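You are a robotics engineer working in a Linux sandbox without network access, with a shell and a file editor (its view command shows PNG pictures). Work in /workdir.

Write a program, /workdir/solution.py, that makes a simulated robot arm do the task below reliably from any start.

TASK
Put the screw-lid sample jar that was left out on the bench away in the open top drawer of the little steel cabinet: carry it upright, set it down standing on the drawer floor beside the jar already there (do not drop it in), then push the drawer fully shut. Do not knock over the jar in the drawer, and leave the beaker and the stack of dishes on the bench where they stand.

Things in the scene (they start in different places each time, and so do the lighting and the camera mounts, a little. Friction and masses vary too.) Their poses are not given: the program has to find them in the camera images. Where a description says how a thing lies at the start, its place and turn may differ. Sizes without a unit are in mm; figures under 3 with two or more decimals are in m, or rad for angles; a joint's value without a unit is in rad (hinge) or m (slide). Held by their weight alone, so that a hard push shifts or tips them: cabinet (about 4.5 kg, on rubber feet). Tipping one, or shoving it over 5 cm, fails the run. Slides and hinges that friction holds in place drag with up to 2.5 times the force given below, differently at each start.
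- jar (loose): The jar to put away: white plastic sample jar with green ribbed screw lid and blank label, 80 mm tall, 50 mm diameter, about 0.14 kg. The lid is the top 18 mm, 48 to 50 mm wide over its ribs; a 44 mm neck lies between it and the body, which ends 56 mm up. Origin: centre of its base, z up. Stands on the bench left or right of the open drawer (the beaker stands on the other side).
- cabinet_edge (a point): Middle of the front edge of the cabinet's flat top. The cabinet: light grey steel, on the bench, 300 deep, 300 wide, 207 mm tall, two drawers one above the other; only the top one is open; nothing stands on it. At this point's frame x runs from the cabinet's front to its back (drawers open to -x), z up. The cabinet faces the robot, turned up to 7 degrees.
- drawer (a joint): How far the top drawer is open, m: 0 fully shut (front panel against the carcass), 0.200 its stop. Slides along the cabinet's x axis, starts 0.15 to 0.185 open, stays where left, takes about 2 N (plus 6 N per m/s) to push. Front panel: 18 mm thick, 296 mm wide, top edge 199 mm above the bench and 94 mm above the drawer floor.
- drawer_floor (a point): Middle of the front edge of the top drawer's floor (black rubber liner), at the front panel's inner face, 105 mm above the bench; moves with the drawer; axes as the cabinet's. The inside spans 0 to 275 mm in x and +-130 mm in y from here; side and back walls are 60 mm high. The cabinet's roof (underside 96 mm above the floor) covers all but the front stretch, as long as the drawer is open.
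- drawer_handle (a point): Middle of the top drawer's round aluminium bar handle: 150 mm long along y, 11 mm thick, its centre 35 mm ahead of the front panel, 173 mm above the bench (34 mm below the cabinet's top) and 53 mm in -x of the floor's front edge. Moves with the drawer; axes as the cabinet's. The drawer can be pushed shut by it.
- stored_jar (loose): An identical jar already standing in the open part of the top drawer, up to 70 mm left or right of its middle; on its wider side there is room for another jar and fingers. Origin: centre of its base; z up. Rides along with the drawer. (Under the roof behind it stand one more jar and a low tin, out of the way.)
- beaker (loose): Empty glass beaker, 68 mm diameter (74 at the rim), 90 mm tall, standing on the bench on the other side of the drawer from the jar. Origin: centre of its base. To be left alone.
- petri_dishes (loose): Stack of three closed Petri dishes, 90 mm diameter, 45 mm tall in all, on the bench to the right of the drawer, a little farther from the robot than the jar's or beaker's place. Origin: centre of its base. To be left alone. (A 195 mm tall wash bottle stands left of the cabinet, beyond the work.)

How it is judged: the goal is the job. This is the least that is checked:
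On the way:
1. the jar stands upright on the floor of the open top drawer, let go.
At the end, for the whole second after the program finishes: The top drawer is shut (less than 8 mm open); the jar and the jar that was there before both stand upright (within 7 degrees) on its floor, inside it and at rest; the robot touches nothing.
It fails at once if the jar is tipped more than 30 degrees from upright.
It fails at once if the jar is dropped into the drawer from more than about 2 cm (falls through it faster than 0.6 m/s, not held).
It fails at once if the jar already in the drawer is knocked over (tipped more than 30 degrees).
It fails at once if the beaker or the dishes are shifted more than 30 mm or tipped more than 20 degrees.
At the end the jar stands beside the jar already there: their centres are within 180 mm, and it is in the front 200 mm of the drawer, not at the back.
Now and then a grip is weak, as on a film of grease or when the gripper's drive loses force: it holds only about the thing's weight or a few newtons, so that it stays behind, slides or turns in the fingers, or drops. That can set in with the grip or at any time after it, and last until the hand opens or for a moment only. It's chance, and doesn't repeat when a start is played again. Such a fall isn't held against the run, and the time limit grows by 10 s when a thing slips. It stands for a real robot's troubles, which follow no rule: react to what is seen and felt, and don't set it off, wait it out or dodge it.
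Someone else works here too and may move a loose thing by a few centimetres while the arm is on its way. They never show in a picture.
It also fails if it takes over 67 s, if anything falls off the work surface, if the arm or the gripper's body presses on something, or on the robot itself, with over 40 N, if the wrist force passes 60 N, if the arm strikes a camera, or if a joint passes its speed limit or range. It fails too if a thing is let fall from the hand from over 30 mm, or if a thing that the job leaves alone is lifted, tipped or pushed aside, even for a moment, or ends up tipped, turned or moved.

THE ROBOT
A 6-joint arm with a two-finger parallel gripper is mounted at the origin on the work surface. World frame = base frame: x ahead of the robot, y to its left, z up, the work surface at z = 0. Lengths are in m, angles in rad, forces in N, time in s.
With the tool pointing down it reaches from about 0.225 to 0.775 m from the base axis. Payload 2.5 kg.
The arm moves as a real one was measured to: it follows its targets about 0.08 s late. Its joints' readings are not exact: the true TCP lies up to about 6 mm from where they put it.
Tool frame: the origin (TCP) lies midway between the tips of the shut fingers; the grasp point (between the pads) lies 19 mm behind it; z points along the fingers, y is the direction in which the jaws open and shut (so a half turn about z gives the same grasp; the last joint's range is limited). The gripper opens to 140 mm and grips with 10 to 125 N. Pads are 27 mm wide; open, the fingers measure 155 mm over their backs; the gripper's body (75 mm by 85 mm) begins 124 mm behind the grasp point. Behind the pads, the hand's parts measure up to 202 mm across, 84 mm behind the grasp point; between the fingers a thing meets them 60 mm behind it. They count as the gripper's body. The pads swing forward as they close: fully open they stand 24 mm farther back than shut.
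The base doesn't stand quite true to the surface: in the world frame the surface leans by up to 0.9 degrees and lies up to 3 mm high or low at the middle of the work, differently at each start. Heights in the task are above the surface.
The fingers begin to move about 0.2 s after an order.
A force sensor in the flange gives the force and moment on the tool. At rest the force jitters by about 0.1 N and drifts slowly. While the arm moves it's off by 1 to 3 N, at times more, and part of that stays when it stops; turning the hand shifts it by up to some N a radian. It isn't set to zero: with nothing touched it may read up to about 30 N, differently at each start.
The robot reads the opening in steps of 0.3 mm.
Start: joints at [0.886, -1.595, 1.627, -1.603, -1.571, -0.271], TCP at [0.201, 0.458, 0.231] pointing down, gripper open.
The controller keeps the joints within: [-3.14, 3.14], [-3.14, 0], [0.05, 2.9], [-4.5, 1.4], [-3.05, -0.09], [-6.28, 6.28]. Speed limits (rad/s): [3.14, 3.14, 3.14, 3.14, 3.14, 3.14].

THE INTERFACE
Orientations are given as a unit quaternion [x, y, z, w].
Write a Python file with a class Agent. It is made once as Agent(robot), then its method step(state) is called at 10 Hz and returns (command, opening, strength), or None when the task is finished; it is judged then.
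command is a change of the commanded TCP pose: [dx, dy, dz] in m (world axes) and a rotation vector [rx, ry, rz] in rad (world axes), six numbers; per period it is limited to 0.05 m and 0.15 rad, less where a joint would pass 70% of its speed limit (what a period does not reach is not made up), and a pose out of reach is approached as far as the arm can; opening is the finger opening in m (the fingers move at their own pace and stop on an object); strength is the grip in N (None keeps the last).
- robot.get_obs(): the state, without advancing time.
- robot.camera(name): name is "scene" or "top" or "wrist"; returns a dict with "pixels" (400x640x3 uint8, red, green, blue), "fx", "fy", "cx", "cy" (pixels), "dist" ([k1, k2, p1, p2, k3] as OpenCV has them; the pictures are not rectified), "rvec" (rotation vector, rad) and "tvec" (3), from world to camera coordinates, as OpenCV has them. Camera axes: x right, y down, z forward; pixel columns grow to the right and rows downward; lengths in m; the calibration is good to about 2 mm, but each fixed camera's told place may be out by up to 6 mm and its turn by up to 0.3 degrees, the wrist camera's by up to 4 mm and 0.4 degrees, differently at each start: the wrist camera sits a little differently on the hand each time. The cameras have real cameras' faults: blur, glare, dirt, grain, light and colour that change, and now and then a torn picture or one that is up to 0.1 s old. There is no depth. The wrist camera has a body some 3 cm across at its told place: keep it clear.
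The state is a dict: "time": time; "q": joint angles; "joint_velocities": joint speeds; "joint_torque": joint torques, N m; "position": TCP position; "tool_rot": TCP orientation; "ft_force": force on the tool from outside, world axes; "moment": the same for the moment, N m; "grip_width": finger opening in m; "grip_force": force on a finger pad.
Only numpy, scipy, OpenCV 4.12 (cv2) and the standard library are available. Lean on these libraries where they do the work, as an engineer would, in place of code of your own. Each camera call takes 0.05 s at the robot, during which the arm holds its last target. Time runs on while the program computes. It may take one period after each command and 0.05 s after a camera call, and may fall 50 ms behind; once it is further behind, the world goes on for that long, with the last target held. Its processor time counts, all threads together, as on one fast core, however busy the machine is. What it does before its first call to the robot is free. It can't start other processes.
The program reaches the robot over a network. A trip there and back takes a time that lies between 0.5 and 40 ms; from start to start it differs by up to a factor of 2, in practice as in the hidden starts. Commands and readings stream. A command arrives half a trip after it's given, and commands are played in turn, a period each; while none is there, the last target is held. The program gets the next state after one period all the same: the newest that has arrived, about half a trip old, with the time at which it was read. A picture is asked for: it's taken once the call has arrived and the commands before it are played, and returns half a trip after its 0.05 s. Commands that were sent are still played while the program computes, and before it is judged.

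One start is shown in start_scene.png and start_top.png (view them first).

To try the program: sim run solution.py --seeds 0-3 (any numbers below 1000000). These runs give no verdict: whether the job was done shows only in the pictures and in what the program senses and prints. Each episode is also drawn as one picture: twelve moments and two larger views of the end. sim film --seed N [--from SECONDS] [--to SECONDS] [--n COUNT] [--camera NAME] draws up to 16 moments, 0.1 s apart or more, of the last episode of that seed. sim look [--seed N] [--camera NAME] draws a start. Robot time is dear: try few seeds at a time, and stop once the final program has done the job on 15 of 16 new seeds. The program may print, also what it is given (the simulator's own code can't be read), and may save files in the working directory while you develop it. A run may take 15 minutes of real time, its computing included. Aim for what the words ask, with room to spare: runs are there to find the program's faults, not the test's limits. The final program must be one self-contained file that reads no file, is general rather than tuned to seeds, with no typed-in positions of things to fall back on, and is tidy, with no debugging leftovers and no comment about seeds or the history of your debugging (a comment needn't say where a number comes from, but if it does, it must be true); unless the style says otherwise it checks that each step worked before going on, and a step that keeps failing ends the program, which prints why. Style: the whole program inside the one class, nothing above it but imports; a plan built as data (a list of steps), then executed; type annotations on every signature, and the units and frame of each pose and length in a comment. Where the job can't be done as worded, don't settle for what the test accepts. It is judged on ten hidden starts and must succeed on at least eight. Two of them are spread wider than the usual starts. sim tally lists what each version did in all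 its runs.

View /workdir/start_scene.png

View /workdir/start_top.png

```bash
cd /workdir; ls -la; sim --help; sim run --help; sim look --help; sim film --help; python3 --version; nproc
```

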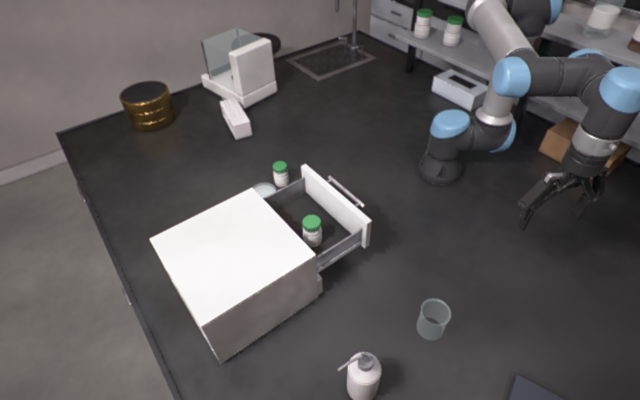

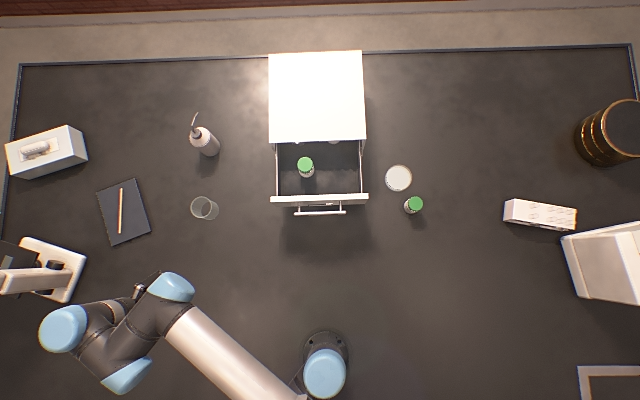

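```text
total 544
drwxr-xr-x  3 agent agent   4096 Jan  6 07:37 .
drwxr-xr-x 23 root  root    4096 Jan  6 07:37 ..
drwxr-xr-x  2 agent agent   4096 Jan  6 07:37 pics
-rw-r--r--  1 agent agent 238142 Jan  1  1970 start_scene.png
-rw-r--r--  1 agent agent 302203 Jan  1  1970 start_top.png
usage: sim [-h] {run,look,film,tally} ...

positional arguments:
  {run,look,film,tally}

options:
  -h, --help            show this help message and exit
usage: sim run [-h] [--seeds SEEDS] [--film] program

positional arguments:
  program

options:
  -h, --help     show this help message and exit
  --seeds SEEDS
  --film
usage: sim look [-h] [--seed SEED] [--camera CAMERA]

options:
  -h, --help       show this help message and exit
  --seed SEED
  --camera CAMERA
usage: sim film [-h] [--seed SEED] [--from START] [--to STOP] [--n N]
                [--camera CAMERA]

options:
  -h, --help       show this help message and exit
  --seed SEED
  --from START
  --to STOP
  --n N
  --camera CAMERA
Python 3.13.15
4
```

```bash
cd /workdir; mkdir -p d; cat > cap.py <<'E'
import numpy as np, pickle, time, os
class Agent:
    def __init__(s, robot):
        s.r=robot
    def step(s, st):
        out={'st':st}
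        for n in ('scene','top','wrist'):
            out[n]=s.r.camera(n)
            print(n,{k:v for k,v in out[n].items() if k!='pixels'})
        print(st)
        i=len([f for f in os.listdir('/workdir/d') if f.startswith('s')])
        pickle.dump(out,open(f'/workdir/d/s{i}.pkl','wb'))
        return None
E
sim run cap.py --seeds 0-7 | head -120; ls d pics; sim tally
```

```text
seed 0: ran (1.52 s)
  peaks (forces smoothed over 0.04 s; joint_speed as a share of its limit): {'wrist_N': 0.02, 'joint_speed': 0.0}
  printed:
    scene {'fx': 390.29, 'fy': 389.74, 'cx': 325.39, 'cy': 200.27, 'dist': array([-0.05142,  0.05872, -0.00047,  0.00085, -0.01933]), 'rvec': array([ 0.79170112,  2.61565201, -1.01833512]), 'tvec': array([ 0.42763618, -0.10476647,  1.44668136])}
    top {'fx': 360.09444444444443, 'fy': 359.6388888888889, 'cx': 323.3777777777778, 'cy': 199.73888888888888, 'dist': array([-0.0562 ,  0.06441,  0.0006 ,  0.00081, -0.02084]), 'rvec': array([ 2.12192176, -2.1386688 ,  0.17449147]), 'tvec': array([-0.02687617,  0.54037698,  1.1936691 ])}
    wrist {'fx': 361.8, 'fy': 362.85555555555555, 'cx': 319.5, 'cy': 199.5, 'dist': array([-0.08095,  0.06   ,  0.     ,  0.     ,  0.     ]), 'rvec': array([-2.83904751,  0.59750952,  0.07432602]), 'tvec': array([-0.00860697,  0.45328931,  0.5820021 ])}
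    {'time': 0.0, 'q': array([ 0.885684, -1.594512,  1.627236, -1.603488, -1.5708  , -0.271344]), 'joint_velocities': array([ 0.000166  , -0.0002816 , -0.0009124 , -0.00072542, -0.00088194,
           -0.00016307]), 'joint_torque': array([ 7.83046869e-03, -2.27317631e+01, -2.36588081e+01, -2.65377483e+00,
           -2.57826805e-02,  1.85435708e-02]), 'position': array([0.20103934, 0.45779308, 0.23118574]), 'tool_rot': array([ 8.37276090e-01,  5.46780349e-01, -1.48515191e-05,  6.63783909e-06]), 'ft_force': array([  8.97040722,  16.8856811 , -28.26084102]), 'moment': array([ 0.40918546, -0.51837723, -0.17932889]), 'grip_force': 0.0, 'grip_width': 0.140112}
seed 1: ran (1.54 s)
  peaks (forces smoothed over 0.04 s; joint_speed as a share of its limit): {'wrist_N': 0.02, 'joint_speed': 0.0}
  printed:
    scene {'fx': 390.29, 'fy': 389.74, 'cx': 325.39, 'cy': 200.27, 'dist': array([-0.05142,  0.05872, -0.00047,  0.00085, -0.01933]), 'rvec': array([ 0.81576354,  2.58563475, -1.03201245]), 'tvec': array([ 0.41916583, -0.12097875,  1.41673779])}
    top {'fx': 360.09444444444443, 'fy': 359.6388888888889, 'cx': 323.3777777777778, 'cy': 199.73888888888888, 'dist': array([-0.0562 ,  0.06441,  0.0006 ,  0.00081, -0.02084]), 'rvec': array([ 2.11259109, -2.15568377,  0.17557763]), 'tvec': array([-0.00465516,  0.53761286,  1.21619401])}
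    wrist {'fx': 361.8, 'fy': 362.85555555555555, 'cx': 319.5, 'cy': 199.5, 'dist': array([-0.08095,  0.06   ,  0.     ,  0.     ,  0.     ]), 'rvec': array([-2.83904762,  0.59750951,  0.07432623]), 'tvec': array([-0.00860581,  0.4532896 ,  0.58200139])}
    {'time': 0.0, 'q': array([ 0.885708, -1.594488,  1.6272  , -1.603512, -1.5708  , -0.271284]), 'joint_velocities': array([ 8.62732242e-05,  3.63177213e-04, -8.68494914e-04, -5.75530753e-08,
            8.32852499e-04,  5.77024268e-04]), 'joint_torque': array([-3.05649473e-01, -2.21559822e+01, -2.36748213e+01, -2.67564701e+00,
            1.86258606e-02,  4.31498329e-02]), 'position': array([0.20104274, 0.4578155 , 0.23119428]), 'tool_rot': array([8.37285932e-01, 5.46765278e-01, 2.30600643e-06, 1.19522058e-06]), 'ft_force': array([  2.4163579 , -16.35103752,  -7.2942777 ]), 'moment': array([-0.17281524,  0.0706019 , -0.20798026]), 'grip_force': 0.0, 'grip_width': 0.140112}
seed 2: ran (1.51 s)
  peaks (forces smoothed over 0.04 s; joint_speed as a share of its limit): {'wrist_N': 0.02, 'joint_speed': 0.0}
  printed:
    scene {'fx': 390.29, 'fy': 389.74, 'cx': 325.39, 'cy': 200.27, 'dist': array([-0.05142,  0.05872, -0.00047,  0.00085, -0.01933]), 'rvec': array([ 0.82784406,  2.61011493, -1.04699868]), 'tvec': array([ 0.44829076, -0.11994585,  1.44214922])}
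    top {'fx': 360.09444444444443, 'fy': 359.6388888888889, 'cx': 323.3777777777778, 'cy': 199.73888888888888, 'dist': array([-0.0562 ,  0.06441,  0.0006 ,  0.00081, -0.02084]), 'rvec': array([ 2.1533407 , -2.11942809,  0.20557849]), 'tvec': array([-0.03966089,  0.54205966,  1.21358755])}
    wrist {'fx': 361.8, 'fy': 362.85555555555555, 'cx': 319.5, 'cy': 199.5, 'dist': array([-0.08095,  0.06   ,  0.     ,  0.     ,  0.     ]), 'rvec': array([-2.83904751,  0.59750973,  0.07432612]), 'tvec': array([-0.00860654,  0.45328976,  0.58200158])}
    {'time': 0.0, 'q': array([ 0.885732, -1.594488,  1.627212, -1.6035  , -1.570812, -0.271272]), 'joint_velocities': array([-0.00031766, -0.0004208 ,  0.00043291,  0.00027101,  0.00049503,
           -0.00079882]), 'joint_torque': array([ 8.64483651e-02, -2.29799352e+01, -2.36502607e+01, -2.64781353e+00,
           -1.95411465e-02, -3.33027688e-02]), 'position': array([0.20102963, 0.45781121, 0.23118718]), 'tool_rot': array([ 8.37282651e-01,  5.46770301e-01, -7.31755416e-06,  1.05432627e-05]), 'ft_force': array([ -0.67387193,  -6.02240259, -24.32013311]), 'moment': array([ 0.23516394,  0.31757033, -0.08444643]), 'grip_force': 0.0, 'grip_width': 0.140112}
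seed 3: ran (1.53 s)
  peaks (forces smoothed over 0.04 s; joint_speed as a share of its limit): {'wrist_N': 0.02, 'joint_speed': 0.0}
  printed:
    scene {'fx': 390.29, 'fy': 389.74, 'cx': 325.39, 'cy': 200.27, 'dist': array([-0.05142,  0.05872, -0.00047,  0.00085, -0.01933]), 'rvec': array([ 0.82859808,  2.61967198, -1.03712844]), 'tvec': array([ 0.44765716, -0.1219538 ,  1.43012021])}
    top {'fx': 360.09444444444443, 'fy': 359.6388888888889, 'cx': 323.3777777777778, 'cy': 199.73888888888888, 'dist': array([-0.0562 ,  0.06441,  0.0006 ,  0.00081, -0.02084]), 'rvec': array([ 2.15704961, -2.1091165 ,  0.15556255]), 'tvec': array([-0.01531627,  0.51707331,  1.22094321])}
    wrist {'fx': 361.8, 'fy': 362.85555555555555, 'cx': 319.5, 'cy': 199.5, 'dist': array([-0.08095,  0.06   ,  0.     ,  0.     ,  0.     ]), 'rvec': array([-2.83904763,  0.59750982,  0.07432607]), 'tvec': array([-0.00860695,  0.45328991,  0.58200164])}
    {'time': 0.0, 'q': array([ 0.885708, -1.594488,  1.6272  , -1.6035  , -1.570764, -0.271296]), 'joint_velocities': array([-0.00055128,  0.00037637,  0.00049178, -0.00026134, -0.00028262,
           -0.00050106]), 'joint_torque': array([ 3.99304404e-01, -2.31775445e+01, -2.36517333e+01, -2.59041825e+00,
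            2.78001620e-02, -6.61571907e-03]), 'position': array([0.20103054, 0.45782014, 0.23119308]), 'tool_rot': array([ 8.37282651e-01,  5.46770301e-01, -8.85623318e-06, -1.41476651e-05]), 'ft_force': array([8.04718386, 0.15110698, 1.10985097]), 'moment': array([ 0.00528473, -0.1084246 , -0.04845431]), 'grip_force': 0.0, 'grip_width': 0.140112}
seed 4: ran (1.52 s)
  peaks (forces smoothed over 0.04 s; joint_speed as a share of its limit): {'wrist_N': 0.02, 'joint_speed': 0.0}
  printed:
    scene {'fx': 390.29, 'fy': 389.74, 'cx': 325.39, 'cy': 200.27, 'dist': array([-0.05142,  0.05872, -0.00047,  0.00085, -0.01933]), 'rvec': array([ 0.83661462,  2.5708149 , -1.060537  ]), 'tvec': array([ 0.40470733, -0.10940799,  1.46468475])}
    top {'fx': 360.09444444444443, 'fy': 359.6388888888889, 'cx': 323.3777777777778, 'cy': 199.73888888888888, 'dist': array([-0.0562 ,  0.06441,  0.0006 ,  0.00081, -0.02084]), 'rvec': array([ 2.13807457, -2.11515954,  0.16945809]), 'tvec': array([-0.01567771,  0.54107143,  1.21998845])}
    wrist {'fx': 361.8, 'fy': 362.85555555555555, 'cx': 319.5, 'cy': 199.5, 'dist': array([-0.08095,  0.06   ,  0.     ,  0.     ,  0.     ]), 'rvec': array([-2.8390476 ,  0.59750936,  0.07432615]), 'tvec': array([-0.00860507,  0.45328948,  0.58200122])}
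    {'time': 0.0, 'q': array([ 0.885708, -1.594488,  1.627212, -1.603476, -1.570788, -0.271296]), 'joint_velocities': array([-4.52426042e-05,  2.29147081e-04, -3.00444412e-04, -5.61947627e-04,
            1.16657777e-04,  1.58477457e-04]), 'joint_torque': array([ -0.22260914, -22.27096277, -23.70846019,  -2.66344472,
            -0.06236014,  -0.02534794]), 'position': array([0.201029  , 0.45780521, 0.23118478]), 'tool_rot': array([ 8.37282651e-01,  5.46770301e-01, -2.23847530e-05,  2.73366040e-06]), 'ft_force': array([-20.23569016,  -1.85936633,  -6.02506062]), 'moment': array([ 0.01453443,  0.62464961, -0.23370827]), 'grip_force': 0.0, 'grip_width': 0.140112}
seed 5: ran (1.52 s)
  peaks (forces smoothed over 0.04 s; joint_speed as a share of its limit): {'wrist_N': 0.02, 'joint_speed': 0.0}
  printed:
    scene {'fx': 390.29, 'fy': 389.74, 'cx': 325.39, 'cy': 200.27, 'dist': array([-0.05142,  0.05872, -0.00047,  0.00085, -0.01933]), 'rvec': array([ 0.74685464,  2.62397753, -1.02539536]), 'tvec': array([ 0.46074803, -0.08541688,  1.4246633 ])}
    top {'fx': 360.09444444444443, 'fy': 359.6388888888889, 'cx': 323.3777777777778, 'cy': 199.73888888888888, 'dist': array([-0.0562 ,  0.06441,  0.0006 ,  0.00081, -0.02084]), 'rvec': array([ 2.12070308, -2.15436803,  0.18232966]), 'tvec': array([-0.02065435,  0.52941202,  1.205522  ])}
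    wrist {'fx': 361.8, 'fy': 362.85555555555555, 'cx': 319.5, 'cy': 199.5, 'dist': array([-0.08095,  0.06   ,  0.     ,  0.     ,  0.     ]), 'rvec': array([-2.83904741,  0.59750971,  0.07432629]), 'tvec': array([-0.00860732,  0.45328957,  0.58200196])}
    {'time': 0.0, 'q': array([ 0.885708, -1.594512,  1.6272  , -1.603524, -1.570788, -0.271332]), 'joint_velocities': array([ 0.00045202,  0.00105181, -0.00075998, -0.00055312, -0.00057277,
            0.00016517]), 'joint_torque': array([-1.30668528e-03, -2.31039998e+01, -2.37071900e+01, -2.60828135e+00,
           -8.06584274e-02,  2.15736965e-02]), 'position': array([0.20104112, 0.45782004, 0.23120704]), 'tool_rot': array([ 8.37272809e-01,  5.46785372e-01,  1.76490782e-05, -9.96668034e-06]), 'ft_force': array([  3.71613445, -19.80713794,  -3.92636549]), 'moment': array([-1.18542159, -0.38743441,  0.82726786]), 'grip_force': 0.0, 'grip_width': 0.140112}
seed 6: ran (1.5 s)
  peaks (forces smoothed over 0.04 s; joint_speed as a share of its limit): {'wrist_N': 0.02, 'joint_speed': 0.0}
  printed:
    scene {'fx': 390.29, 'fy': 389.74, 'cx': 325.39, 'cy': 200.27, 'dist': array([-0.05142,  0.05872, -0.00047,  0.00085, -0.01933]), 'rvec': array([ 0.80495076,  2.60411117, -1.02652755]), 'tvec': array([ 0.42836373, -0.11351656,  1.44266307])}
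    top {'fx': 360.09444444444443, 'fy': 359.6388888888889, 'cx': 323.3777777777778, 'cy': 199.73888888888888, 'dist': array([-0.0562 ,  0.06441,  0.0006 ,  0.00081, -0.02084]), 'rvec': array([ 2.16081227, -2.13353639,  0.15327438]), 'tvec': array([-0.03935429,  0.54271118,  1.21857867])}
    wrist {'fx': 361.8, 'fy': 362.85555555555555, 'cx': 319.5, 'cy': 199.5, 'dist': array([-0.08095,  0.06   ,  0.     ,  0.     ,  0.     ]), 'rvec': array([-2.83904728,  0.59750969,  0.07432627]), 'tvec': array([-0.00860603,  0.45328964,  0.58200135])}
    {'time': 0.0, 'q': array([ 0.885684, -1.594512,  1.6272  , -1.603512, -1.570824, -0.271272]), 'joint_velocities': array([-5.74407361e-04,  6.36096892e-04,  3.55515347e-04, -9.57156893e-04,
            1.13164619e-05,  1.02113051e-04]), 'joint_torque': array([-2.96927080e-01, -2.23995121e+01, -2.36930799e+01, -2.61438786e+00,
            1.41486835e-02,  2.07284529e-02]), 'position': array([0.20105908, 0.45780419, 0.23120584]), 'tool_rot': array([8.37295773e-01, 5.46750206e-01, 1.73729450e-05, 9.00466109e-06]), 'ft_force': array([-8.66753795, 22.5834328 ,  2.48456034]), 'moment': array([0.5810703 , 0.20942487, 0.08870898]), 'grip_force': 0.0, 'grip_width': 0.140112}
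seed 7: ran (1.52 s)
  peaks (forces smoothed over 0.04 s; joint_speed as a share of its limit): {'wrist_N': 0.02, 'joint_speed': 0.0}
  printed:
    scene {'fx': 390.29, 'fy': 389.74, 'cx': 325.39, 'cy': 200.27, 'dist': array([-0.05142,  0.05872, -0.00047,  0.00085, -0.01933]), 'rvec': array([ 0.82264282,  2.61611814, -1.04638007]), 'tvec': array([ 0.44503797, -0.10883456,  1.39991963])}
    top {'fx': 360.09444444444443, 'fy': 359.6388888888889, 'cx': 323.3777777777778, 'cy': 199.73888888888888, 'dist': array([-0.0562 ,  0.06441,  0.0006 ,  0.00081, -0.02084]), 'rvec': array([ 2.13860001, -2.08086275,  0.1726838 ]), 'tvec': array([-0.02010761,  0.53451117,  1.19098255])}
    wrist {'fx': 361.8, 'fy': 362.85555555555555, 'cx': 319.5, 'cy': 199.5, 'dist': array([-0.08095,  0.06   ,  0.     ,  0.     ,  0.     ]), 'rvec': array([-2.83904755,  0.59750993,  0.07432597]), 'tvec': array([-0.00860416,  0.45329033,  0.58200015])}
    {'time': 0.0, 'q': array([ 0.885684, -1.594488,  1.6272  , -1.603536, -1.570788, -0.27132 ]), 'joint_velocities': array([-2.75414285e-04,  4.34132787e-05, -8.69396476e-05,  2.11773606e-04,
            6.63983576e-04, -4.21808039e-04]), 'joint_torque': array([  0.19704823, -23.14504049, -23.67990633,  -2.53421508,
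            -0.05067785,  -0.06436294]), 'position': array([0.20105575, 0.45781968, 0.23119668]), 'tool_rot': array([ 8.37282651e-01,  5.46770301e-01,  1.19300014e-05, -8.15233193e-06]), 'ft_force': array([  4.76848137, -15.83952999,   1.71165488]), 'moment': array([-0.33948639, -0.10517211, -0.00440025]), 'grip_force': 0.0, 'grip_width': 0.140112}
8 run
d:
s0.pkl
s1.pkl
s2.pkl
s3.pkl
s4.pkl
s5.pkl
s6.pkl
s7.pkl

pics:
version 1, cap.py: 8 runs, on seeds 0-7; peak wrist force 0 N, highest fall 0 mm, largest shift of a thing to be left alone 0 mm
The program as it stands hasn't run.
```

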